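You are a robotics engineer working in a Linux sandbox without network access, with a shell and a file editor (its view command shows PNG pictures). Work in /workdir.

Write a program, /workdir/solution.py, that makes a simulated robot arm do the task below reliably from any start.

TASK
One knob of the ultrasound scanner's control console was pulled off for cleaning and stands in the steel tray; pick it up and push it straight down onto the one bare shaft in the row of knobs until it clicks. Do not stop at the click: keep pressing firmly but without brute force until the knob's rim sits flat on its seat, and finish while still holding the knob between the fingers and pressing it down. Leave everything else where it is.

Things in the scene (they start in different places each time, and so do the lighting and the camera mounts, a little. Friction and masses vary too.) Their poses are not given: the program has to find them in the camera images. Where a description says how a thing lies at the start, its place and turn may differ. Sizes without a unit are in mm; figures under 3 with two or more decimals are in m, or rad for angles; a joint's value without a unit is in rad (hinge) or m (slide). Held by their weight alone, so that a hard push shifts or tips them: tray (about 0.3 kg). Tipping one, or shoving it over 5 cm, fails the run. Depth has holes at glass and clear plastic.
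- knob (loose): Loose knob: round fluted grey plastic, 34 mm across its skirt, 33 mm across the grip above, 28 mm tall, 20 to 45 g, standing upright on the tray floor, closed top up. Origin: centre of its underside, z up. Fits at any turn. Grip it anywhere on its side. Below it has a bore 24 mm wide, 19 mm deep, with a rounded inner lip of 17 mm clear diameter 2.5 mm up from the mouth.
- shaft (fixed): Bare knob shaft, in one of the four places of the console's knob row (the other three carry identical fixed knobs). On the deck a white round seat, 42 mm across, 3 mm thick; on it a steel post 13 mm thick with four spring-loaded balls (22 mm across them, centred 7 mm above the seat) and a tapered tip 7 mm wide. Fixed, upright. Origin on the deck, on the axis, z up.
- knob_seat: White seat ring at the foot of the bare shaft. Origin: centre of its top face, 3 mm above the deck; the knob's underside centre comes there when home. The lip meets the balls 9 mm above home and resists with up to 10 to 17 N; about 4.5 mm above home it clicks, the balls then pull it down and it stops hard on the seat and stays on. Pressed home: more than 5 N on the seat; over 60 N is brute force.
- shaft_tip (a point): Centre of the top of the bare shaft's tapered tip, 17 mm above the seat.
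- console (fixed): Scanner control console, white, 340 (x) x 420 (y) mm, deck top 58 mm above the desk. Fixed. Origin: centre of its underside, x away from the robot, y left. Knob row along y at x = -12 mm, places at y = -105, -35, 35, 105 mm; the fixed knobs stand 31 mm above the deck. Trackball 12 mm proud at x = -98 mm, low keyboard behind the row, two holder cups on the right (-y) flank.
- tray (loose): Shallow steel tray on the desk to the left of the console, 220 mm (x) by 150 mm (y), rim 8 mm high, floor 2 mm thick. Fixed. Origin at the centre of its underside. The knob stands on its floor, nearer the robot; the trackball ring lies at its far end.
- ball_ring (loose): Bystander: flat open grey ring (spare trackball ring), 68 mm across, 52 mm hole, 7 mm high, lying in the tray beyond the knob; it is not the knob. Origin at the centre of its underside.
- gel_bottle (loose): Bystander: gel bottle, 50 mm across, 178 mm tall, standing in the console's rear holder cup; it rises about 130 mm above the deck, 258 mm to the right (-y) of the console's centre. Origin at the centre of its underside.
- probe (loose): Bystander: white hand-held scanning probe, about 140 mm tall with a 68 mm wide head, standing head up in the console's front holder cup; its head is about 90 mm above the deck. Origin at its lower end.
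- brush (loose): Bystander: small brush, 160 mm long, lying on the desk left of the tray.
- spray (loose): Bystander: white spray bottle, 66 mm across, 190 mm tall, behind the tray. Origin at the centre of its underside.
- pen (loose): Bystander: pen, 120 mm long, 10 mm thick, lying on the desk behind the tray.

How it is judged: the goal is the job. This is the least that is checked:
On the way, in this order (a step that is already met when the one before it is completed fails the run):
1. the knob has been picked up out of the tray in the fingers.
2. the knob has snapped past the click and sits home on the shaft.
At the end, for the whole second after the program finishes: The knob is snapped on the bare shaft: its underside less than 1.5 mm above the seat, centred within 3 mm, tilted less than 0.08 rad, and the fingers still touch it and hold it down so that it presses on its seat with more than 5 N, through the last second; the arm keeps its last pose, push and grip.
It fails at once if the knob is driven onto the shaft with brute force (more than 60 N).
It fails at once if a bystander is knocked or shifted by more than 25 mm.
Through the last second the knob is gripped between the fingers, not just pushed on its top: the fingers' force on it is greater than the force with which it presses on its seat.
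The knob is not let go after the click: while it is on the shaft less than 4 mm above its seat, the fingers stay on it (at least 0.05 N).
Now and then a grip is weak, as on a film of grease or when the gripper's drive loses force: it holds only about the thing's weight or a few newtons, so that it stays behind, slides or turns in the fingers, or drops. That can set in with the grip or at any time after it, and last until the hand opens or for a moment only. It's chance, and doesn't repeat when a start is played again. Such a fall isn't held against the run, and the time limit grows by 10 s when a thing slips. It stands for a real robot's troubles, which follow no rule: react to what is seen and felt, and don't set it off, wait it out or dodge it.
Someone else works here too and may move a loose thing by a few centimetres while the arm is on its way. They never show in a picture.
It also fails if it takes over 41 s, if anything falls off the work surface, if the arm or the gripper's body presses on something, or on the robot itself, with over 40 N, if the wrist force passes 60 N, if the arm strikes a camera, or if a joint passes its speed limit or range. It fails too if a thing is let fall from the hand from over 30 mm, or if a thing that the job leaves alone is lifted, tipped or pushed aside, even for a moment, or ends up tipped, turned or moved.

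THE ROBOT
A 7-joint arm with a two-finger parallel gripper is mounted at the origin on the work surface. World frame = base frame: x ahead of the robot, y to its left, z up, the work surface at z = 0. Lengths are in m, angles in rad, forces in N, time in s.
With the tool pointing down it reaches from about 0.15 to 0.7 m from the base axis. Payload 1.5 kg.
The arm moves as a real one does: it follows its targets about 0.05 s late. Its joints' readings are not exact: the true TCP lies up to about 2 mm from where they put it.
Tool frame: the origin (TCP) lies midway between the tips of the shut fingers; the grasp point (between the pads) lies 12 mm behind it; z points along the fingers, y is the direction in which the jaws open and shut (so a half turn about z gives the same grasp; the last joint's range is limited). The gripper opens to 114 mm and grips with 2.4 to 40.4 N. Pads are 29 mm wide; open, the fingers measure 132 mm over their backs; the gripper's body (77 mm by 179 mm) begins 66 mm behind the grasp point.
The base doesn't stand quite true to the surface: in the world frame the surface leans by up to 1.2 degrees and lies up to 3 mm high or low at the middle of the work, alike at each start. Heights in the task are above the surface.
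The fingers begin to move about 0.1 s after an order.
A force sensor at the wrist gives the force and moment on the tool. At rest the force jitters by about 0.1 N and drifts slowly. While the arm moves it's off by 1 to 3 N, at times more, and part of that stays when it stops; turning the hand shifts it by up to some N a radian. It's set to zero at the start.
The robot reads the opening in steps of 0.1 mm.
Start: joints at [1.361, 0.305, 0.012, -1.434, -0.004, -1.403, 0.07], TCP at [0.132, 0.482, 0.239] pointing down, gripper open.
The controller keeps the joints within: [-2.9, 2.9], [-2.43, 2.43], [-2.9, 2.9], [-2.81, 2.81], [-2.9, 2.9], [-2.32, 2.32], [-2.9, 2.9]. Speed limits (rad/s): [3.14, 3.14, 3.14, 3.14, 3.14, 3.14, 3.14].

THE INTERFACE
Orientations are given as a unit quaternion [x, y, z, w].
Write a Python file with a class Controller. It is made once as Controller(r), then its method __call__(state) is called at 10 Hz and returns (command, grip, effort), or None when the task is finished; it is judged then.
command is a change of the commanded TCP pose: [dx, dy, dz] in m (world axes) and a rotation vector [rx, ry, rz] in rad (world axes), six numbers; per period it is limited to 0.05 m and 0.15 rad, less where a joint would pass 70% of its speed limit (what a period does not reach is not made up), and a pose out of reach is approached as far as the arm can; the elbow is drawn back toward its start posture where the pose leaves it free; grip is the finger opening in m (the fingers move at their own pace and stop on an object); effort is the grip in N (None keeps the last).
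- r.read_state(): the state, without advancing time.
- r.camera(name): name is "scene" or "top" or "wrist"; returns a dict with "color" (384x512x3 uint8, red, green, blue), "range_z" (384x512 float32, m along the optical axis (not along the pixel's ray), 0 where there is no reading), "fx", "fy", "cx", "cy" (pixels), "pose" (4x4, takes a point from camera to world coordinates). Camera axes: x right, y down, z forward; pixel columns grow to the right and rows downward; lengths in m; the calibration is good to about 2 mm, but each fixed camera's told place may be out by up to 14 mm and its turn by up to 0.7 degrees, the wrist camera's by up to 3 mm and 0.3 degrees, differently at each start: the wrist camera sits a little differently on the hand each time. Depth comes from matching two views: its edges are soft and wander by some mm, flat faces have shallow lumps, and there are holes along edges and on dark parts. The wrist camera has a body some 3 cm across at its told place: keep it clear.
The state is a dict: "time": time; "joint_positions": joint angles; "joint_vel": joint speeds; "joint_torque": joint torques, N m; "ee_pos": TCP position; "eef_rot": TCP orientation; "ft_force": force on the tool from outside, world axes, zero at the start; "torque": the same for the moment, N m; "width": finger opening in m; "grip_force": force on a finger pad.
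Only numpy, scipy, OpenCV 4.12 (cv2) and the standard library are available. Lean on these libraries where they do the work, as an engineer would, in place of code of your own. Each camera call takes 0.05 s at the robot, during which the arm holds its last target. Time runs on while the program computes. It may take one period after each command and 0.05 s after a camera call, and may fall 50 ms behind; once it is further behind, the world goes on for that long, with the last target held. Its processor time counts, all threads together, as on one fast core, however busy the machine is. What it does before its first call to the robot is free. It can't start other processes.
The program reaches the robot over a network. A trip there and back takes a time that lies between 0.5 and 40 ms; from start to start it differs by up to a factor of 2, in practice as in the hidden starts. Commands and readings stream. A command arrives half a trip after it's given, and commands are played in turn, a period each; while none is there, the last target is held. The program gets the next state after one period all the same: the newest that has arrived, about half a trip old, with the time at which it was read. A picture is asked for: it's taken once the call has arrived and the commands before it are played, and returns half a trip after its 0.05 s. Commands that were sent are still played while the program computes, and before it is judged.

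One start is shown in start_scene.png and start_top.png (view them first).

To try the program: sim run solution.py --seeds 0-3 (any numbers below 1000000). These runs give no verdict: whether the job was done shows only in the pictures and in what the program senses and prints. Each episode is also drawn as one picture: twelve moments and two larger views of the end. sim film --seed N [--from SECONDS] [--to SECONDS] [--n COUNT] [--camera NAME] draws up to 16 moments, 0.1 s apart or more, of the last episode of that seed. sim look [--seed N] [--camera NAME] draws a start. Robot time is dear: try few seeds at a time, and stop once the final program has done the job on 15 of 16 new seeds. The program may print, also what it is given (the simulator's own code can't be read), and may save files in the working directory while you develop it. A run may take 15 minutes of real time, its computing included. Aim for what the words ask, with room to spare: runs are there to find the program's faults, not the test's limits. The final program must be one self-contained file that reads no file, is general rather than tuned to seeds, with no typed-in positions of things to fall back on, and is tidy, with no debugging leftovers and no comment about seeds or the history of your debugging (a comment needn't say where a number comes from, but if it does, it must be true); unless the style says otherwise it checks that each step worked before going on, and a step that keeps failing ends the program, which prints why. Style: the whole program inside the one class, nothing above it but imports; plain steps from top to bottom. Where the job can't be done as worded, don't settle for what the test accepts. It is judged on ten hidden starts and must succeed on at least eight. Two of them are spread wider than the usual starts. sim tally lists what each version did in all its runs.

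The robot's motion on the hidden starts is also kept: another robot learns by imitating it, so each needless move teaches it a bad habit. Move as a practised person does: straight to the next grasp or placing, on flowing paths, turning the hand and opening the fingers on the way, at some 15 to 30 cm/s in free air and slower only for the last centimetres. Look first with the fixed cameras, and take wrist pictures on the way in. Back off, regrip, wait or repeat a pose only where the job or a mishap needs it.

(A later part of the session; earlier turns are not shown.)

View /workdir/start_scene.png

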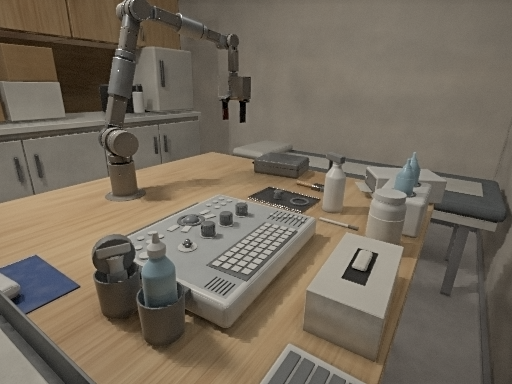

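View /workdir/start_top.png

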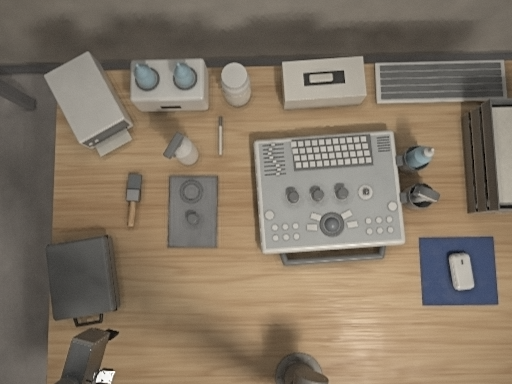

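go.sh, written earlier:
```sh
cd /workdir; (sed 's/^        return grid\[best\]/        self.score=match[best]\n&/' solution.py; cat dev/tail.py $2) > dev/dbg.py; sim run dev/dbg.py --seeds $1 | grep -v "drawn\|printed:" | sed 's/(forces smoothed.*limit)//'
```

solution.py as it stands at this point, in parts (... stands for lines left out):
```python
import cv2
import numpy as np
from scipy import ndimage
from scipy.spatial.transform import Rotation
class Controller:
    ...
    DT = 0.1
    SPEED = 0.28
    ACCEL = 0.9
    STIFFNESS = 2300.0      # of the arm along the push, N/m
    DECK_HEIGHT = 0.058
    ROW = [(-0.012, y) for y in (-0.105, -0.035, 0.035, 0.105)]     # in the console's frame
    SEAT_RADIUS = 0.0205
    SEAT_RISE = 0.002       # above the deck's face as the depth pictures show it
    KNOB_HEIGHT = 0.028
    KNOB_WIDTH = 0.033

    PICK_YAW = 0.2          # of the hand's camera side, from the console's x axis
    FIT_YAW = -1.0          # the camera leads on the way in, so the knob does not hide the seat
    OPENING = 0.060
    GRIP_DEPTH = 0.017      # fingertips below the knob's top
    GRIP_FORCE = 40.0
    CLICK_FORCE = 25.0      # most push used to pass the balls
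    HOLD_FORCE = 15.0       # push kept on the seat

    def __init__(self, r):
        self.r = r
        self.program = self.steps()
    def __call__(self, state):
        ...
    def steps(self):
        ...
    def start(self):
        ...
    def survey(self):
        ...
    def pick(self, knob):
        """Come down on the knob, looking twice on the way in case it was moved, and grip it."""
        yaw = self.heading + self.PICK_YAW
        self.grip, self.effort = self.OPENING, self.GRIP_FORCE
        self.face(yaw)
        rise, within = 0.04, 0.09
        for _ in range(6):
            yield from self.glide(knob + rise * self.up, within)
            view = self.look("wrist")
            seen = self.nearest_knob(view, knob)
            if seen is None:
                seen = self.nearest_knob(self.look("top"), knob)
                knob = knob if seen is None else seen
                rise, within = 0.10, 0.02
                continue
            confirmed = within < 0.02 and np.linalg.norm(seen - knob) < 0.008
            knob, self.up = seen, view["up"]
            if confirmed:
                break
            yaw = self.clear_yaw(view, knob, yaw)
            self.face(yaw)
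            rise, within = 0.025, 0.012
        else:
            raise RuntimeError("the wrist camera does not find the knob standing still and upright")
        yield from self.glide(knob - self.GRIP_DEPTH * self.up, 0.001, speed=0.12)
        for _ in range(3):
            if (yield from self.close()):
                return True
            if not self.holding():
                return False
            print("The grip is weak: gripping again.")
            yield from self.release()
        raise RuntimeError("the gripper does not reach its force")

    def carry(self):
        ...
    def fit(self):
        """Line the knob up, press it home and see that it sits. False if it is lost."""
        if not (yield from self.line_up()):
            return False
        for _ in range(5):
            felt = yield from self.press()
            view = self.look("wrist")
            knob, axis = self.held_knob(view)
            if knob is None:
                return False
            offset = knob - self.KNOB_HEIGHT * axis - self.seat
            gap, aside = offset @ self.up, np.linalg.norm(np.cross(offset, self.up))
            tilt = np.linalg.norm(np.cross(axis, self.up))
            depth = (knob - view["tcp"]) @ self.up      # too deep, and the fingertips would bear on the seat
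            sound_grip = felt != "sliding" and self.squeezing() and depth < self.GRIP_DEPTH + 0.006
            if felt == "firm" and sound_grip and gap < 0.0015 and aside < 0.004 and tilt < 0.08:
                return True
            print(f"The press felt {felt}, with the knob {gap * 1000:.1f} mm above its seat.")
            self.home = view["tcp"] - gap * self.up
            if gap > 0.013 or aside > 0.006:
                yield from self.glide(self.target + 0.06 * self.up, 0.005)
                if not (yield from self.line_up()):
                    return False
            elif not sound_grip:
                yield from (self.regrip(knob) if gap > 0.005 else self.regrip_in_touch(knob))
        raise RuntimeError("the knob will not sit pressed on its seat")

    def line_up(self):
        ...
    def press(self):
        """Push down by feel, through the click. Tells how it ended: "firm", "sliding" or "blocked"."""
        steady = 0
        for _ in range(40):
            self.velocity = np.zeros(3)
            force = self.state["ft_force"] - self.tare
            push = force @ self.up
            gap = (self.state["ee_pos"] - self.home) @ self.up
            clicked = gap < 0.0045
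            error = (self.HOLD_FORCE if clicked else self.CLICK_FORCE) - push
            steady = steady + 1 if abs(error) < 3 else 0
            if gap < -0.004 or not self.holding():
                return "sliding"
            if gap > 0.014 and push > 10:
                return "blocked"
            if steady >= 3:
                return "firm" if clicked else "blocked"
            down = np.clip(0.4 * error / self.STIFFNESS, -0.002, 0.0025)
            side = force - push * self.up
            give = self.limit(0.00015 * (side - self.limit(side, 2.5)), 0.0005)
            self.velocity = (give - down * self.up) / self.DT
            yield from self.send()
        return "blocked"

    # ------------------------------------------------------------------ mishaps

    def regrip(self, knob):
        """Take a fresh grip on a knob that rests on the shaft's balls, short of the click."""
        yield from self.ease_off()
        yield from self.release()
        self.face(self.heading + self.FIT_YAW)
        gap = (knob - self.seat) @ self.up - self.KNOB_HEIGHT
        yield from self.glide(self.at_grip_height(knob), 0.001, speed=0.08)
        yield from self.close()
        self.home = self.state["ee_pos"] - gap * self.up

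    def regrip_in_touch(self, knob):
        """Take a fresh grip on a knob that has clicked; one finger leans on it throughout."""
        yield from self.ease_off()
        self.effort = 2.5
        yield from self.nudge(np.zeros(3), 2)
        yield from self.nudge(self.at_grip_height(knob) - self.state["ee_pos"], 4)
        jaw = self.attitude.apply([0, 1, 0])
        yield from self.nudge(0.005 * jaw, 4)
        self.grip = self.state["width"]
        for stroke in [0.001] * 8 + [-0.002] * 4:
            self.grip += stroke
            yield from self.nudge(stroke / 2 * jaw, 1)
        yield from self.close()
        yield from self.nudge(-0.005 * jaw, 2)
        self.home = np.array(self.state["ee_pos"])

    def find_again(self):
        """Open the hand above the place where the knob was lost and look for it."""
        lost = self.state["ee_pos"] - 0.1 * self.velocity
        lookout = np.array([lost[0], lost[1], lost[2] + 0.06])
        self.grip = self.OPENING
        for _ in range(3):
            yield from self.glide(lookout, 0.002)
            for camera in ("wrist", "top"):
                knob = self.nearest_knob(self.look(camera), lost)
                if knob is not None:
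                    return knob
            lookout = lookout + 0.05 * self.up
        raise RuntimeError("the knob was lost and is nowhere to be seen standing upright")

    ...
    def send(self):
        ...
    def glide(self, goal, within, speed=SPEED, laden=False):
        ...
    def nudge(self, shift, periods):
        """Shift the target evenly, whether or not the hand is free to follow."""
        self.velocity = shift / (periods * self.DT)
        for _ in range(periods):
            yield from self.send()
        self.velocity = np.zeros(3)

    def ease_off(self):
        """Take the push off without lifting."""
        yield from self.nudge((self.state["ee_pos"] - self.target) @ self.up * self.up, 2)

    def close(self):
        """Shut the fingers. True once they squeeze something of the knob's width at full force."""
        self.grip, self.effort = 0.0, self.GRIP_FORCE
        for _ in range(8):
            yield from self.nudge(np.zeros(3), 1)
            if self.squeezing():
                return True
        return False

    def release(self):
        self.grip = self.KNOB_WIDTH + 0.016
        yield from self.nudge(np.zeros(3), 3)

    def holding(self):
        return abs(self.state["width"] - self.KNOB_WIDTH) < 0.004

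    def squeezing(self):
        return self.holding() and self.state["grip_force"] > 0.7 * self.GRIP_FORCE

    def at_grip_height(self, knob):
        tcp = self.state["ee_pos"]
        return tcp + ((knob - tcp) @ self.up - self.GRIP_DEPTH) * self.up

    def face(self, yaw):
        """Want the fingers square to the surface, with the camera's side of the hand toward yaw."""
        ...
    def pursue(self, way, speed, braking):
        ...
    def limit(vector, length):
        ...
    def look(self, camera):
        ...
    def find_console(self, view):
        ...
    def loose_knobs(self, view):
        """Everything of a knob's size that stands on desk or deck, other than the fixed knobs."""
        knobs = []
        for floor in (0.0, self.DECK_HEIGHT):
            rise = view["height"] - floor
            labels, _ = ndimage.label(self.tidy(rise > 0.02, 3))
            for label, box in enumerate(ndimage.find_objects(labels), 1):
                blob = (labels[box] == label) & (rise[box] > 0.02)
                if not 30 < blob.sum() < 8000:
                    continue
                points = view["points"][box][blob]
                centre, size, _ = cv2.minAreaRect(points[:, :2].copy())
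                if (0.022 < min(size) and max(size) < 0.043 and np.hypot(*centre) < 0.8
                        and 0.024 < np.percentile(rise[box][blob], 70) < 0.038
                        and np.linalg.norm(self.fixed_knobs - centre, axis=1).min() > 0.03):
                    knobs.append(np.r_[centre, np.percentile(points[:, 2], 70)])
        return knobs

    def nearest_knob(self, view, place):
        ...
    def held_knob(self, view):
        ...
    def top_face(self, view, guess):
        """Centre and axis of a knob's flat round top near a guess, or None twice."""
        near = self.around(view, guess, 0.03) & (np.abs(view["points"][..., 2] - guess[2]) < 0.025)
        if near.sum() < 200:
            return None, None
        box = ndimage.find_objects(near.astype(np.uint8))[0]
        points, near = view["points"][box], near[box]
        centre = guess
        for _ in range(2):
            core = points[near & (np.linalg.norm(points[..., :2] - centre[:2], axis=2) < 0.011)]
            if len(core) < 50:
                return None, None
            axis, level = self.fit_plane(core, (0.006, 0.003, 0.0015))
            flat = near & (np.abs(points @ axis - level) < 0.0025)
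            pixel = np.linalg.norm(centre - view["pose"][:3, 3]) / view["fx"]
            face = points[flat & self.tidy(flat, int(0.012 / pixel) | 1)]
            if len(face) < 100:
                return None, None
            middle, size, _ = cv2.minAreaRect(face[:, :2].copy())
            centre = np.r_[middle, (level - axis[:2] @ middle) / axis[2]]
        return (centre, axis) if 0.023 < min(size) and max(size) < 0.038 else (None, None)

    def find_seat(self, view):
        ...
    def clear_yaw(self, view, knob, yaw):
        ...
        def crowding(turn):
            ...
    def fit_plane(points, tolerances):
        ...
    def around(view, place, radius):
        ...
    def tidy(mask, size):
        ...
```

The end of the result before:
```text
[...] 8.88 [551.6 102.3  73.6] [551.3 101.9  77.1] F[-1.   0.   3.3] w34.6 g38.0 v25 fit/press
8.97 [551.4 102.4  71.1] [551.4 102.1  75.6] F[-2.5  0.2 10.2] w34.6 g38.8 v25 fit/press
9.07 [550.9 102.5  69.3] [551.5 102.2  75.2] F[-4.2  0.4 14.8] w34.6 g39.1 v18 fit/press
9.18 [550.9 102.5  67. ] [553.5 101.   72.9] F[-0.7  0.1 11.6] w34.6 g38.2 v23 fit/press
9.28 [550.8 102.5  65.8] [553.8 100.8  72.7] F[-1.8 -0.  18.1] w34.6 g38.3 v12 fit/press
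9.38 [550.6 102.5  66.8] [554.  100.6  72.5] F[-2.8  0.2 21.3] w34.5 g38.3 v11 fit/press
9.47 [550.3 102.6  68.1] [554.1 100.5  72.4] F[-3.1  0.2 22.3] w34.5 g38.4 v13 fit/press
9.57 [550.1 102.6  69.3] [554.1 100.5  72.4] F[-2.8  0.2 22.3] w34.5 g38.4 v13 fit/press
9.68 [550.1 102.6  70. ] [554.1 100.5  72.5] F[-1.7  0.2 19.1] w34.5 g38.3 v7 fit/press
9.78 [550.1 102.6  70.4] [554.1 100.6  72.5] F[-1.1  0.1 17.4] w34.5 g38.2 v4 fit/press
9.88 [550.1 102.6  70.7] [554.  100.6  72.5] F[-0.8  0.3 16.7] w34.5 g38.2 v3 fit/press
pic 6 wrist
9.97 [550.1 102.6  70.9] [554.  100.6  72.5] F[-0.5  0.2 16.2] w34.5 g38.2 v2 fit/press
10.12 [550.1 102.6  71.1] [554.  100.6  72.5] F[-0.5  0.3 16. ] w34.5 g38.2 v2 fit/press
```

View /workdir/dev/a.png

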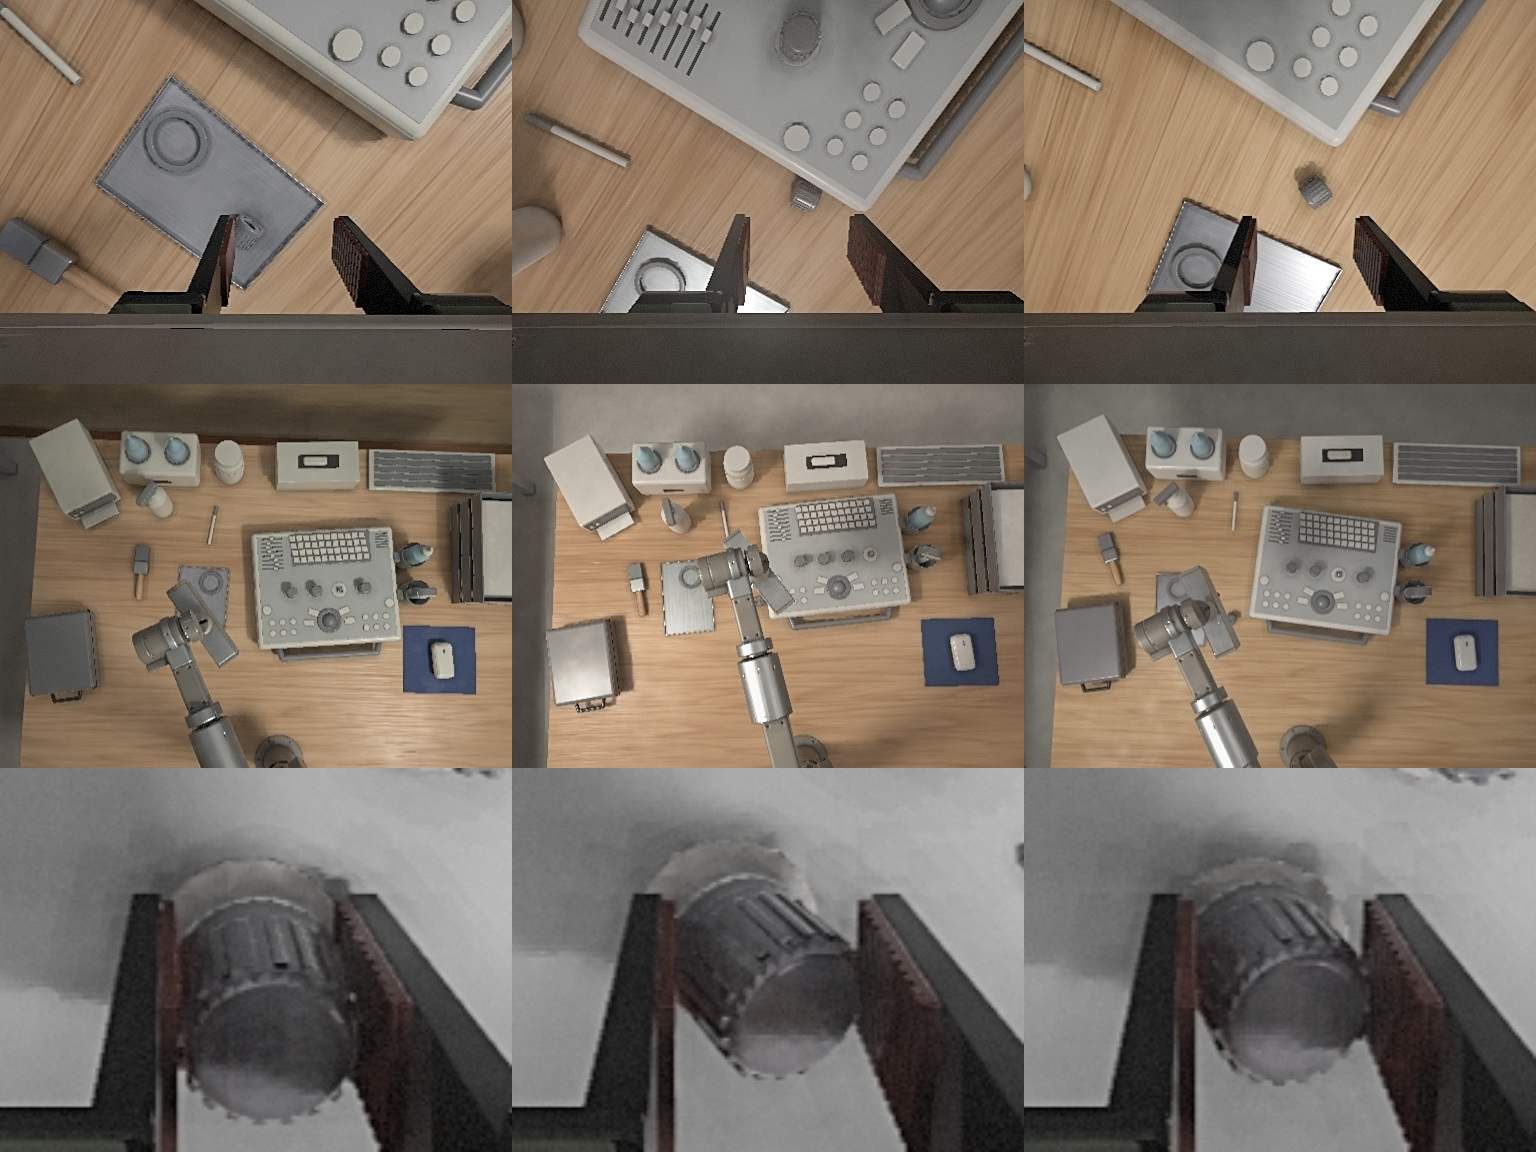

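```bash
cd /workdir; python3 - <<'E'
s=open('solution.py').read()
def rep(a,b):
    global s
    assert s.count(a)==1,a
    s=s.replace(a,b)
def span(a,b,t):
    global s
    i=s.index(a); j=s.index(b,i); s=s[:i]+t+s[j:]
span("        for _ in range(5):\n            felt",'        raise RuntimeError("the knob will not sit','''        for _ in range(7):
            felt = yield from self.press()
            if felt == "sliding":
                yield from self.ease_off()
            view = self.look("wrist")
            knob, axis = self.held_knob(view)
            if not self.holding():
                return False
            if knob is None:
                continue
            offset = knob - self.KNOB_HEIGHT * axis - self.seat
            gap = offset @ self.up
            on_shaft = gap < 0.013 and np.linalg.norm(np.cross(offset, self.up)) < 0.006
            flat = np.linalg.norm(np.cross(axis, self.up)) < 0.07
            sound_grip = self.squeezing() and (knob - view["tcp"]) @ self.up < self.DEEPEST_GRIP
            if felt == "firm" and sound_grip and on_shaft and flat and gap < 0.0015:
                return True
            print(f"The press ended {felt}, with the knob {gap * 1000:.1f} mm above its seat.")
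            self.home = self.over_shaft(view["tcp"] - gap * self.up)
            if on_shaft and not sound_grip:
                yield from (self.regrip(knob) if gap > 0.005 else self.regrip_in_touch(knob))
                self.home = self.over_shaft(self.state["ee_pos"] - gap * self.up)
            elif not (on_shaft and flat):
                yield from self.ease_off()
                yield from self.glide(self.home + 0.07 * self.up, 0.005, speed=0.12)
                if not (yield from self.line_up()):
                    return False
''')
rep("if gap < -0.004 or not","if gap < -0.0015 or not")
span("    def regrip(self","    def find_again",'''    def regrip(self, knob):
        """Take a fresh grip on a knob that rests on the shaft's balls, short of the click."""
        yield from self.ease_off()
        yield from self.release()
        for _ in range(2):      # the second pass takes out the sway of the first
            yield from self.glide(self.over_shaft(knob - self.GRIP_DEPTH * self.up), 0.0005, speed=0.05)
        yield from self.close()

    def regrip_in_touch(self, knob):
        """Take a fresh grip on a knob that has clicked: one finger leans on it while the hand opens."""
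        self.effort = 2.5
        yield from self.ease_off()
        rise = (knob - self.state["ee_pos"]) @ self.up - self.GRIP_DEPTH - 0.002
        yield from self.nudge(max(rise, 0.0) * self.up, 4)
        jaw = self.attitude.apply([0, 1, 0])
        yield from self.nudge(0.005 * jaw, 3)
        for self.grip in self.KNOB_WIDTH + np.linspace(0.002, 0.012, 6):
            yield from self.nudge(0.001 * jaw, 1)
        self.grip = 0.0
        yield from self.nudge(-0.011 * jaw, 7)
        yield from self.close()

''')
rep('''        for _ in range(2):      # the second pass takes out the sway of the first
            yield from self.glide(self.over_shaft(knob - self.GRIP_DEPTH * self.up), 0.0005, speed=0.05)
''','''        yield from self.glide(self.over_shaft(knob - self.GRIP_DEPTH * self.up), 0.0005, speed=0.04)
''')
rep('''        for self.grip in self.KNOB_WIDTH + np.linspace(0.002, 0.012, 6):
''','''        for slack in np.linspace(0.002, 0.012, 6):
            self.grip = self.KNOB_WIDTH + slack
''')
span("    def ease_off","    def close",'''    def ease_off(self):
        """Take the push off without lifting."""
        lead = (self.state["ee_pos"] - self.target) @ self.up
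        yield from self.nudge(max(lead, 0.0) * self.up, 1)

''')
span("    def at_grip_height","    def face",'''    def over_shaft(self, point):
        """Where the TCP is, at a point's height, when it holds the knob on the shaft's axis."""
        return self.home + (point - self.home) @ self.up * self.up

''')
rep('''    GRIP_DEPTH = 0.017      # fingertips below the knob's top
''','''    GRIP_DEPTH = 0.016      # fingertips below the knob's top
    DEEPEST_GRIP = 0.022    # any deeper, and they might bear on the seat in the knob's stead
''')
rep('''abs(self.state["width"] - self.KNOB_WIDTH) < 0.004''','''-0.004 < self.state["width"] - self.KNOB_WIDTH < 0.006''')
rep('''0.001, speed=0.12)
        for _ in range(3):''','''0.001, speed=0.12)
        if self.state["ft_force"][2] > 10:      # a finger has landed on something
            return False
        for _ in range(3):''')
rep("self.tidy(flat, int(0.012 / pixel) | 1)]","self.tidy(flat | np.isnan(points[..., 2]), int(0.012 / pixel) | 1)]")
rep("70) < 0.038","70) < 0.042")
rep("axis=1).min() > 0.03)","axis=1).min() > self.KNOB_WIDTH)")
open('solution.py','w').write(s)
E
cat > dev/h_E.py <<'E'
Dbg=Controller
class Controller(Dbg):
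    def survey(s):
        k=super().survey(); a=int(s.id); s.seat=s.seat+[.012*np.sin(a),.012*np.cos(a),0]; return k+[.05*np.cos(a),.05*np.sin(a),0]
E
sh dev/go.sh 4-6 dev/h_A.py; sed -n 52,90p dev/log_19729.txt; sh dev/go.sh 7-8 dev/h_B.py; tail -n 40 dev/log_38698.txt; sh dev/go.sh 9-11 dev/h_E.py
```

```text
seed 4: ran (11.32 s)
  peaks : {'wrist_N': 19.37, 'joint_speed': 0.32}
    knob wrist [ 0.4 -0.9  7.4]; knob wrist [1.  0.6 0.4]; held [ -1.7  -1.7 -18.3] tilt 0.029 off [-13.3  33.1  59.6]
    seat [ 8.  -0.5 -2.8] 0.77; EMULATE at 4.1167
    held [ -1.8  -2.  -30.8] tilt 0.019 off [ 0.7 -0.2  9.2]
    The press ended sliding, with the knob 9.2 mm above its seat.
    LOW FORCE 7.3167 fit/press
    held [ -3.5  -2.1 -28.7] tilt 0.051 off [ 1.5  0.6 10.1]
    The press ended sliding, with the knob 10.1 mm above its seat.
    held [ -3.1  -1.7 -14.1] tilt 0.030 off [ 0.9 -0.5  1. ]
    The knob is home, gripped and pressed on its seat.
    end-home [ 2.  -1.2  1.6] F [-2.5 -0.9 15.7] tare [ 0.9 -0.4  0.1] grip 39.9 id 19729
seed 5: ran (9.67 s)
  peaks : {'wrist_N': 19.18, 'joint_speed': 0.31}
    knob wrist [-5.3 -2.7  9.8]; knob wrist [1.2 0.5 0.1]; held [ -1.3  -0.2 -17.1] tilt 0.008 off [-16.6  43.8  56.8]
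    seat [-1.   0.  -2.3] 0.70; EMULATE at 4.1167
    held [ -2.5  -1.3 -30. ] tilt 0.042 off [1.1 0.2 9.1]
    The press ended sliding, with the knob 9.1 mm above its seat.
    held [ -3.5  -1.5 -14.9] tilt 0.042 off [ 1.8 -1.4  1.1]
    The knob is home, gripped and pressed on its seat.
    end-home [ 2.3 -3.   0.8] F [-3.3 -0.8 15.3] tare [-0.4 -0.2 -0.4] grip 39.9 id 32451
seed 6: ran (10.17 s)
  peaks : {'wrist_N': 17.75, 'joint_speed': 0.44}
    knob wrist [2.9 5.8 1.9]; knob wrist [0.6 0.  0.2]; held [ -0.5  -1.3 -17. ] tilt 0.004 off [-8.2 46.6 59.4]
    seat [0.5 8.  0. ] 0.72; EMULATE at 4.9083
    held [ -1.1  -0.9 -29.7] tilt 0.040 off [ 0.6 -0.6  8.8]
    The press ended sliding, with the knob 8.8 mm above its seat.
    held [ -3.2  -0.8 -14.4] tilt 0.032 off [ 0.3 -2.   0.6]
    The knob is home, gripped and pressed on its seat.
    end-home [ 2.4 -3.5  0.1] F [-1.1 -0.2 17.4] tare [ 0.5 -1.2  0.3] grip 40.0 id 69834
3 run
4.97 [555.6 104.4  79.1] [556.1 103.5  83.1] F[ 0.   0.6 -0.5] w33.0 g40.0 v25 fit/press
5.07 [555.6 104.5  76.6] [556.  104.4  80.8] F[ 0.1  1.4 -0.7] w33.0 g40.0 v25 fit/press
5.17 [555.6 104.5  74.1] [555.8 103.8  78.1] F[ 0.6  0.7 -0.7] w33.0 g40.0 v25 fit/press
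5.27 [555.5 104.5  71.6] [556.7 103.9  76.2] F[1.5 0.8 2.4] w32.9 g40.0 v25 fit/press
5.37 [555.5 104.5  69.1] [556.9 103.7  74.7] F[-0.1  1.   4.5] w32.9 g40.0 v25 fit/press
5.47 [555.4 104.5  66.6] [556.9 103.5  72.1] F[0.6 0.6 4.5] w32.9 g40.0 v25 fit/press
5.57 [555.4 104.5  64.8] [556.6 103.4  69.1] F[1.3 1.1 4.7] w32.9 g40.0 v18 fit/press
5.67 [555.4 104.6  62.9] [556.3 103.5  66.6] F[1.5 0.6 4.6] w32.9 g40.0 v18 fit/press
5.77 [555.4 104.5  64.6] [556.1 103.5  64.6] F[1.6 0.7 4.7] w32.9 g40.0 v16 fit/ease_off/nudge
pic 4 wrist
5.87 [555.4 104.5  64.6] [555.9 103.6  63.6] F[1.6 0.8 4.6] w32.8 g40.0 v0 fit/regrip/ease_off/nudge
6.02 [555.4 104.5  64.6] [555.8 103.6  63.3] F[2.1 1.  4.9] w32.8 g40.0 v0 fit/regrip/release/nudge
6.12 [555.4 104.5  64.6] [555.7 103.6  63.1] F[1.6 1.2 6.6] w32.1 g40.0 v0 fit/regrip/release/nudge
6.22 [555.4 104.5  64.6] [552.1 103.3  61. ] F[ 0.6  0.9 -0.4] w39.1 g0.0 v0 fit/regrip/release/nudge
6.32 [555.5 104.3  68.6] [551.1 102.6  60.6] F[-0.   0.  -0.1] w47.3 g0.0 v40 fit/regrip/glide
6.42 [555.3 103.8  71.7] [553.6 102.9  62.9] F[ 1.9  0.6 -0.3] w48.8 g0.0 v40 fit/regrip/glide
6.52 [555.1 103.4  75.2] [550.5 101.8  67.6] F[-0.6  0.5 -0.1] w49.0 g0.0 v40 fit/regrip/glide
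6.62 [555.8 103.6  78.4] [554.4 102.5  73.1] F[ 0.2  0.6 -0.2] w49.0 g0.0 v33 fit/regrip/glide
6.72 [556.1 103.5  78.7] [556.7 103.2  77.7] F[ 0.3  0.6 -0.1] w49.0 g0.0 v0 fit/regrip/close/nudge
6.82 [556.1 103.5  78.7] [557.6 103.6  79.8] F[ 0.7  0.7 -0.1] w49.0 g0.0 v0 fit/regrip/close/nudge
6.92 [556.1 103.5  78.7] [557.2 103.6  79.9] F[ 0.4  0.4 -0.1] w42.0 g0.0 v0 fit/regrip/close/nudge
7.02 [556.1 103.5  76.2] [557.1 103.5  80.2] F[ 0.4  0.3 -0.1] w32.0 g40.1 v25 fit/press
7.12 [556.1 103.6  73.7] [557.1 103.5  80.1] F[-0.3  0.2  0.7] w31.9 g40.0 v25 fit/press
7.22 [556.  103.6  71.2] [557.8 103.4  79.5] F[-1.5 -0.5  3.6] w32.0 g30.0 v25 fit/press
7.32 [556.  103.6  68.7] [558.5 103.6  77. ] F[ 0.6 -0.2  1.1] w32.6 g1.4 v25 fit/press
7.42 [555.9 103.6  66.2] [558.3 104.1  74.3] F[0.1 0.7 0. ] w32.5 g1.2 v25 fit/press
7.52 [555.9 103.6  63.7] [558.  104.   70.9] F[-0.2  0.3  0.2] w32.5 g1.2 v25 fit/press
7.62 [556.  103.6  67.5] [557.6 103.9  67.5] F[0.3 0.5 0.4] w32.6 g1.2 v38 fit/ease_off/nudge
pic 5 wrist
7.72 [556.  103.6  67.5] [557.  103.8  66.5] F[0.5 0.5 0.6] w32.1 g40.0 v0 fit/regrip/ease_off/nudge
7.88 [556.  103.6  67.5] [556.4 103.5  66.1] F[ 0.8  0.6 -1. ] w32.1 g40.0 v0 fit/regrip/release/nudge
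7.97 [556.  103.6  67.5] [556.6 103.5  66. ] F[ 0.4  0.8 -0.8] w32.1 g40.0 v0 fit/regrip/release/nudge
8.07 [556.  103.6  67.5] [556.8 103.5  66. ] F[ 0.5  0.6 -0.4] w39.2 g0.0 v0 fit/regrip/release/nudge
8.18 [555.9 103.6  71.5] [556.9 103.5  66.6] F[ 0.4  0.3 -0.1] w47.4 g0.0 v40 fit/regrip/glide
8.28 [555.8 103.5  75.4] [555.8 103.4  68.8] F[ 0.3  0.9 -0.3] w48.8 g0.0 v40 fit/regrip/glide
8.38 [555.8 103.6  79.2] [555.4 103.1  73.9] F[-0.4  0.7 -0.2] w49.0 g0.0 v36 fit/regrip/glide
8.47 [556.  103.6  79.6] [556.5 103.5  78.4] F[-0.   0.7  0.1] w49.0 g0.0 v0 fit/regrip/close/nudge
8.57 [556.  103.6  79.6] [557.5 103.8  80.7] F[ 0.1  0.3 -0.1] w49.0 g0.0 v0 fit/regrip/close/nudge
8.68 [556.  103.6  79.6] [557.8 103.9  80.6] F[ 0.4  0.2 -0. ] w42.0 g0.0 v0 fit/regrip/close/nudge
seed 7: ran (11.32 s)
  peaks : {'wrist_N': 18.49, 'joint_speed': 0.3}
    knob wrist [-1.9  4.7  3.5]; knob wrist [ 0.3 -1.   0.1]; held [ -0.1  -1.9 -17.3] tilt 0.003 off [-9.  35.4 59.5]
    seat [-0.5  5.  -1.6] 0.77; EMULATE at 6.1667
    held [ -0.1  -2.7 -21.2] tilt 0.007 off [ 0.8 -0.7  0.3]
    The press ended sliding, with the knob 0.4 mm above its seat.
    held [  0.1  -3.  -24.4] tilt 0.004 off [ 1.3 -0.6  0.3]
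    The press ended sliding, with the knob 0.4 mm above its seat.
    held [  1.6  -2.6 -15.9] tilt 0.012 off [ 0.8 -2.4  0.4]
    The knob is home, gripped and pressed on its seat.
    end-home [-0.9 -1.7  0.1] F [-2.2  2.  15.2] tare [-0.1 -0.7 -0.6] grip 40.0 id 38698
seed 8: ran (10.77 s)
  peaks : {'wrist_N': 15.56, 'joint_speed': 0.39}
    knob wrist [-5.9  8.5 -1.2]; knob wrist [0.5 0.6 0. ]; held [ -0.7  -2.9 -17.3] tilt 0.001 off [-9.6 41.  58.9]
    seat [-2.5 10.  -1.7] 0.75; EMULATE at 5.9917
    held [ -1.6  -3.3 -22. ] tilt 0.010 off [1.3 0.5 0.6]
    The press ended sliding, with the knob 0.6 mm above its seat.
    held [ -1.6  -3.2 -26.2] tilt 0.005 off [1.6 0.4 0.6]
    The press ended sliding, with the knob 0.7 mm above its seat.
    held [ -0.4  -3.1 -15.3] tilt 0.017 off [ 0.6 -0.7  0.8]
    The knob is home, gripped and pressed on its seat.
    end-home [-0.2 -1.3  0.4] F [-2.6  6.1 14.4] tare [-0.   0.7 -0.2] grip 39.9 id 52416
2 run
6.27 [ 541.8 -173.1   64.3] [ 541.8 -174.9   68.5] F[-1.  -0.4  5.1] w32.8 g40.0 v16 fit/press
6.37 [ 541.9 -173.1   66.5] [ 541.8 -174.9   66.5] F[-0.9 -0.3  4.6] w32.8 g40.0 v22 fit/ease_off/nudge
pic 4 wrist
6.47 [ 541.9 -173.1   64.8] [ 541.8 -174.9   65.6] F[-0.7 -0.3  5. ] w32.8 g40.0 v16 fit/press
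6.62 [ 541.8 -173.1   63.3] [ 541.7 -174.9   65. ] F[-0.1 -1.   5.4] w32.8 g40.0 v16 fit/press
6.72 [ 541.8 -173.1   63.5] [ 541.7 -174.8   63.5] F[-0.5 -0.6  4.4] w32.9 g40.0 v2 fit/ease_off/nudge
pic 5 wrist
6.82 [ 541.8 -173.1   63.5] [ 541.6 -174.7   62.4] F[-0.3 -0.8  4.6] w32.9 g40.0 v0 fit/regrip_in_touch/ease_off/nudge
6.97 [ 541.9 -173.1   65.2] [ 541.6 -174.7   62.1] F[-0.5 -1.1  4.1] w32.9 g40.0 v17 fit/regrip_in_touch/nudge
7.08 [ 541.9 -173.1   66.8] [ 541.5 -174.3   62.2] F[-0.6 -1.3 -0.2] w32.9 g40.0 v17 fit/regrip_in_touch/nudge
7.17 [ 541.9 -173.2   68.5] [ 541.3 -174.1   62.8] F[-0.3 -1.6 -3.8] w32.9 g40.0 v17 fit/regrip_in_touch/nudge
7.28 [ 541.9 -173.2   70.2] [ 540.8 -173.7   64.4] F[ 0.7 -1.4 -3.7] w32.8 g40.0 v17 fit/regrip_in_touch/nudge
7.38 [ 540.5 -174.    70.2] [ 540.3 -173.    66.5] F[ 0.5 -1.  -3.9] w32.8 g40.0 v17 fit/regrip_in_touch/nudge
7.47 [ 539.  -174.8   70.2] [ 540.2 -172.7   68.5] F[ 0.1 -0.3 -4.5] w32.8 g40.0 v17 fit/regrip_in_touch/nudge
7.58 [ 537.5 -175.5   70.2] [ 540.3 -172.7   70.2] F[-0.4 -0.4 -4.2] w32.7 g40.0 v17 fit/regrip_in_touch/nudge
7.67 [ 536.7 -176.    70.2] [ 540.1 -172.8   70.8] F[ 0.9  0.8 -4.1] w32.7 g40.0 v10 fit/regrip_in_touch/nudge
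7.78 [ 535.8 -176.5   70.2] [ 539.7 -173.1   71. ] F[ 1.9  1.4 -4. ] w32.7 g40.0 v10 fit/regrip_in_touch/nudge
7.88 [ 534.9 -177.    70.2] [ 538.9 -174.1   71.7] F[ 2.   2.  -1.7] w34.7 g1.5 v10 fit/regrip_in_touch/nudge
7.97 [ 534.  -177.4   70.3] [ 538.  -175.    71.7] F[ 2.3  2.3 -1.1] w36.7 g1.8 v10 fit/regrip_in_touch/nudge
8.07 [ 533.1 -177.9   70.3] [ 536.9 -176.2   71.5] F[ 3.   2.5 -1.5] w38.8 g2.1 v10 fit/regrip_in_touch/nudge
8.18 [ 532.3 -178.4   70.3] [ 535.7 -177.3   71.3] F[ 3.2  2.2 -2.2] w40.7 g2.3 v10 fit/regrip_in_touch/nudge
8.28 [ 533.6 -177.7   70.3] [ 534.5 -178.1   71.1] F[ 4.   2.3 -1.7] w42.8 g2.5 v16 fit/regrip_in_touch/nudge
8.38 [ 535.  -176.9   70.2] [ 533.8 -178.6   71.1] F[ 3.1  2.1 -1.1] w44.8 g2.0 v16 fit/regrip_in_touch/nudge
8.47 [ 536.4 -176.2   70.2] [ 534.8 -177.9   71.1] F[ 4.3  1.9 -1.1] w42.1 g2.5 v16 fit/regrip_in_touch/nudge
8.57 [ 537.8 -175.4   70.2] [ 535.1 -177.4   71.3] F[ 4.4  1.7 -3.2] w41.0 g2.5 v16 fit/regrip_in_touch/nudge
8.68 [ 539.2 -174.7   70.2] [ 536.3 -176.7   71.6] F[ 4.2  1.5 -4.4] w37.9 g2.4 v16 fit/regrip_in_touch/nudge
8.78 [ 540.6 -173.9   70.2] [ 538.1 -175.8   71.6] F[ 4.2  1.3 -3.5] w34.0 g2.4 v16 fit/regrip_in_touch/nudge
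8.88 [ 541.9 -173.2   70.2] [ 538.8 -175.5   71.5] F[ 2.8  1.4 -2.4] w32.8 g2.5 v16 fit/regrip_in_touch/nudge
8.97 [ 541.9 -173.2   70.2] [ 539.  -175.4   71.3] F[ 1.1  1.6 -0.6] w32.7 g2.5 v0 fit/regrip_in_touch/close/nudge
9.07 [ 541.9 -173.1   67.8] [ 539.6 -175.2   71.3] F[0.2 1.7 0.7] w31.8 g39.9 v24 fit/press
9.18 [ 541.9 -173.1   66.2] [ 539.6 -175.2   71.2] F[0.3 1.7 5.5] w31.8 g40.0 v16 fit/press
9.28 [ 541.8 -173.    65.4] [ 540.  -175.3   71.1] F[-1.8  2.3  9.9] w31.8 g40.0 v8 fit/press
9.38 [ 541.6 -172.7   64.9] [ 540.4 -175.4   71.1] F[-2.7  2.6 11.5] w31.8 g40.0 v6 fit/press
9.47 [ 541.3 -172.5   64.6] [ 540.7 -175.5   71.1] F[-3.2  2.7 12.5] w31.8 g40.0 v5 fit/press
9.57 [ 541.1 -172.1   64.7] [ 540.8 -175.6   71. ] F[-3.3  3.2 15.3] w31.8 g40.0 v4 fit/press
9.68 [ 540.8 -171.8   65.3] [ 540.9 -175.6   71. ] F[-3.4  3.1 17.9] w31.8 g40.0 v7 fit/press
9.78 [ 540.5 -171.5   65.8] [ 540.9 -175.6   71. ] F[-3.3  2.8 17.4] w31.8 g40.0 v6 fit/press
9.88 [ 540.4 -171.4   66.1] [ 540.8 -175.6   71. ] F[-2.6  2.3 16.1] w31.8 g40.0 v4 fit/press
pic 6 wrist
9.97 [ 540.4 -171.4   66.1] [ 540.8 -175.5   71. ] F[-2.2  2.  15.2] w31.8 g40.0 v0 
seed 9: ran (8.82 s)
  peaks : {'wrist_N': 17.87, 'joint_speed': 0.37}
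    knob wrist [ -6.3 -50.2  -0.2]; knob wrist [ 2.4  0.2 -0.6]; held [ -0.5  -1.2 -17.6] tilt 0.008 off [-12.7  34.9  60.3]
    seat [-24.   -2.   -2.5] 0.69; held [ -0.6  -0.5 -18. ] tilt 0.006 off [0.9 0.1 0.2]
    The knob is home, gripped and pressed on its seat.
    end-home [ 1.4  0.4 -0.1] F [-1.6  1.8 15.3] tare [-0.7  0.4 -0.9] grip 40.0 id 89820
seed 10: ran (8.31 s)
  peaks : {'wrist_N': 14.75, 'joint_speed': 0.35}
    knob wrist [ 23.7 -34.8  -1.3]; knob wrist [6.1 1.5 0.4]; LOW FORCE 3.5333 carry/glide
    held [ -1.9  -3.8 -18.3] tilt 0.005 off [-16.7  55.2  59.7]
    seat [-8.  11.  -3.6] 0.73; held [ -1.8  -3.8 -21.6] tilt 0.027 off [ 1.  -0.9  1.1]
    The press ended sliding, with the knob 1.1 mm above its seat.
    held [ -1.9  -4.  -21.7] tilt 0.027 off [ 1.2 -0.9  1. ]
    The knob is home, gripped and pressed on its seat.
    end-home [ 0.5 -0.5  1. ] F [-1.6  0.5 14.5] tare [ 0.4  0.4 -0.9] grip 40.0 id 10068
seed 11: ran (7.06 s)
  peaks : {'wrist_N': 19.6, 'joint_speed': 0.32}
    knob wrist [ -5.6 -48.8  -6.3]; knob wrist [ 0.6  0.9 -0.3]; held [ -0.6  -0.7 -17.2] tilt 0.023 off [-16.5  48.8  53.5]
    seat [-1.5 -1.5  0.2] 0.61; held [ -0.4  -0.4 -17.3] tilt 0.015 off [0.1 1.4 0.6]
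    The knob is home, gripped and pressed on its seat.
    end-home [0.6 1.5 0.5] F [-1.4  2.2 14.7] tare [ 0.2  0.9 -0.3] grip 40.0 id 62230
3 run
```

```bash
cd /workdir; python3 - <<'E'
s=open('solution.py').read()
def rep(a,b):
    global s
    assert s.count(a)==1,a
    s=s.replace(a,b)
def span(a,b,t):
    global s
    i=s.index(a); j=s.index(b,i); s=s[:i]+t+s[j:]
span("        for _ in range(7):\n            felt",'        raise RuntimeError("the knob will not sit','''        levelled = False
        for _ in range(7):
            felt = yield from self.press()
            if felt == "sliding":
                yield from self.ease_off()
            view = self.look("wrist")
            knob, axis = self.held_knob(view)
            self.state = self.r.read_state()
            if not self.holding():
                return False
            if knob is None:
                continue
            offset = knob - self.KNOB_HEIGHT * axis - self.seat
            gap = offset @ self.up
            on_shaft = gap < 0.013 and np.linalg.norm(np.cross(offset, self.up)) < 0.006
            upright, _ = Rotation.align_vectors([self.up], [axis])
            flat = upright.magnitude() < (0.05 if levelled else 0.028)
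            sound_grip = self.squeezing() and (knob - view["tcp"]) @ self.up < self.DEEPEST_GRIP
            pressed = felt == "firm" and self.push() > 0.7 * self.HOLD_FORCE
            if pressed and sound_grip and on_shaft and flat and gap < 0.0015:
                return True

            print(f"The press ended {felt}: knob {gap * 1000:.1f} mm above its seat, "
                  f"tilted {upright.magnitude():.3f} rad.")
            self.home = self.over_shaft(view["tcp"] - gap * self.up)
            if not on_shaft:
                yield from self.ease_off()
                yield from self.glide(self.home + 0.07 * self.up, 0.005, speed=0.12)
                if not (yield from self.line_up()):
                    return False
            elif not sound_grip:
                yield from (self.regrip(knob) if gap > 0.005 else self.regrip_in_touch(knob))
                self.home = self.over_shaft(self.state["ee_pos"] - gap * self.up)
            elif not flat:
                self.wanted_attitude, levelled = upright * self.wanted_attitude, True
''')
span("    def ease_off","    def close",'''    def ease_off(self):
        """Take the push off, by feel."""
        lead = (self.state["ee_pos"] - self.target) @ self.up
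        if lead > 0:
            yield from self.nudge(lead * self.up, 1)
        for _ in range(4):
            if self.push() < 2:
                break
            yield from self.nudge(0.0006 * self.up, 1)

''')
rep('''    def holding(self):''','''    def push(self):
        return (self.state["ft_force"] - self.tare) @ self.up

    def holding(self):''')
rep('''            force = self.state["ft_force"] - self.tare
            push = force @ self.up
''','''            push = self.push()
''')
rep("side = force - push",'side = self.state["ft_force"] - self.tare - push')
rep("self.around(view, guess, 0.03)","self.around(view, guess, 0.036)")
open('solution.py','w').write(s)
E
cat > dev/h_F.py <<'E'
Dbg=Controller
class Controller(Dbg):
    n=0
    def nearest_knob(s,v,p):
        k=super().nearest_knob(v,p); a=int(s.id); s.n+=1
        return k+(s.n<3)*np.array([.026*np.cos(a),.026*np.sin(a),0])
E
sh dev/go.sh 4-5 dev/h_A.py;  sh dev/go.sh 7 dev/h_B.py; sh dev/go.sh 8-11 dev/h_F.py
```

```text
seed 4: ran (9.87 s)
  peaks : {'wrist_N': 19.22, 'joint_speed': 0.32}
    knob wrist [ 0.4 -0.9  7.4]; knob wrist [1.  0.6 0.4]; held [ -1.7  -1.7 -18.3] tilt 0.029 off [-13.3  33.1  59.6]
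    seat [ 8.  -0.5 -2.8] 0.77; EMULATE at 4.1167
    held [ -2.   -1.8 -31.4] tilt 0.021 off [-0.3 -0.2  9.6]
    The press ended sliding: knob 9.6 mm above its seat, tilted 0.021 rad.
    held [ -2.6  -1.8 -14.5] tilt 0.015 off [ 1.9 -0.4  0.9]
    The knob is home, gripped and pressed on its seat.
    end-home [ 1.8 -1.4  0.9] F [-2.4 -0.4 15.9] tare [ 0.9 -0.4  0.1] grip 40.0 id 19729
seed 5: ran (9.67 s)
  peaks : {'wrist_N': 17.82, 'joint_speed': 0.31}
    knob wrist [-5.3 -2.7  9.8]; knob wrist [1.2 0.5 0.1]; held [ -1.3  -0.2 -17.1] tilt 0.008 off [-16.6  43.8  56.8]
    seat [-1.   0.  -2.3] 0.70; EMULATE at 4.1167
    held [ -2.4  -0.9 -30.3] tilt 0.050 off [ 0.8 -0.   9.3]
    The press ended sliding: knob 9.3 mm above its seat, tilted 0.050 rad.
    held [ -4.8  -0.2 -15.4] tilt 0.020 off [ 1.  -1.5  0.9]
    The knob is home, gripped and pressed on its seat.
    end-home [ 2.6 -4.2  1. ] F [-3.2 -0.9 15.9] tare [-0.4 -0.2 -0.4] grip 40.0 id 32451
2 run
seed 7: ran (11.17 s)
  peaks : {'wrist_N': 18.61, 'joint_speed': 0.3}
    knob wrist [-1.9  4.7  3.5]; knob wrist [ 0.3 -1.   0.1]; held [ -0.1  -1.9 -17.3] tilt 0.003 off [-9.  35.4 59.5]
    seat [-0.5  5.  -1.6] 0.77; EMULATE at 6.1667
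    held [  0.3  -2.6 -21.7] tilt 0.004 off [ 1.1 -1.   0.4]
    The press ended sliding: knob 0.4 mm above its seat, tilted 0.004 rad.
    held [  1.5  -2.4 -14.4] tilt 0.015 off [ 1.1 -2.4  0.5]
    The knob is home, gripped and pressed on its seat.
    end-home [-0.6 -1.8  0.1] F [-2.3  2.2 15. ] tare [-0.1 -0.7 -0.6] grip 40.0 id 38698
1 run
seed 8: ran (12.22 s)
  peaks : {'wrist_N': 18.12, 'joint_speed': 0.5}
    knob wrist [-5.9  8.5 -1.2]; knob wrist [  1.6 -28.9   0.1]; The knob is not in the fingers: looking for it.
    knob wrist [ -6.3 -32.3  17. ]; knob wrist [-1.   0.1  0. ]; knob wrist [ 2.8  3.8 -0.1]; held [  0.8  -2.7 -18.5] tilt 0.006 off [-10.2  35.3  59. ]
    seat [-2.5 10.5 -1.7] 0.75; held [  0.4  -2.9 -18.7] tilt 0.002 off [0.9 0.2 0.6]
    The knob is home, gripped and pressed on its seat.
    end-home [ 0.8 -0.3  0.4] F [-0.4  2.8 14.3] tare [-0.1  1.  -1.3] grip 40.0 id 52416
seed 9: ran (12.48 s)
  peaks : {'wrist_N': 18.83, 'joint_speed': 0.38}
    knob wrist [-19.9  -2.2  -0.5]; knob wrist [  8.9 -25.6  -0.2]; The knob is not in the fingers: looking for it.
    knob wrist [ 18.8 -24.5  15.9]; knob wrist [ 0.3  0.  -0.1]; knob wrist [-1.   0.8 -0.1]; held [  2.4   0.  -17.7] tilt 0.004 off [-14.1  47.5  58.1]
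    seat [-12.5  -5.5  -2.5] 0.67; held [  2.2  -1.  -18. ] tilt 0.005 off [1.3 1.  0.2]
    The knob is home, gripped and pressed on its seat.
    end-home [ 0.7  0.1 -0.1] F [-2.8  1.3 15.5] tare [-1.1 -0.  -0.7] grip 40.0 id 89820
seed 10: ran (11.12 s)
  peaks : {'wrist_N': 19.8, 'joint_speed': 0.42}
    knob wrist [-10.1   1.6  -1.2]; knob wrist [ 23.2 -17.3   0.2]; The knob is not in the fingers: looking for it.
    knob wrist [ 24.8 -15.7  16.1]; knob wrist [-0.5  0.2  0. ]; knob wrist [-3.  -0.4  0.1]; held [  1.2  -3.8 -17.8] tilt 0.008 off [-12.7  45.5  57.1]
    seat [ 0.5  2.5 -3.6] 0.73; held [  1.4  -4.2 -18. ] tilt 0.008 off [1.4 0.2 0.7]
    The knob is home, gripped and pressed on its seat.
    end-home [ 0.6 -0.   0.5] F [-1.3  1.3 15.1] tare [ 0.   0.4 -0.5] grip 40.0 id 10068
seed 11: ran (11.04 s)
  peaks : {'wrist_N': 24.75, 'joint_speed': 0.37}
    knob wrist [ 6.6  0.3 -6.5]; knob wrist [ -4.5 -26.3  -0. ]; The knob is not in the fingers: looking for it.
    knob wrist [-10.9 -25.6  16.3]; knob wrist [-0.1  0.1 -0. ]; knob wrist [-0.6  3.1  0. ]; held [  0.1  -0.8 -19. ] tilt 0.006 off [-15.6  48.2  53.1]
    seat [11.5  0.   0. ] 0.63; held [  0.7  -0.7 -19.2] tilt 0.003 off [-0.2  1.9  0.6]
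    The knob is home, gripped and pressed on its seat.
    end-home [-0.4  2.3  0.5] F [-1.2  2.9 14.8] tare [ 0.1 -0.8 -0.1] grip 40.0 id 62230
4 run
```

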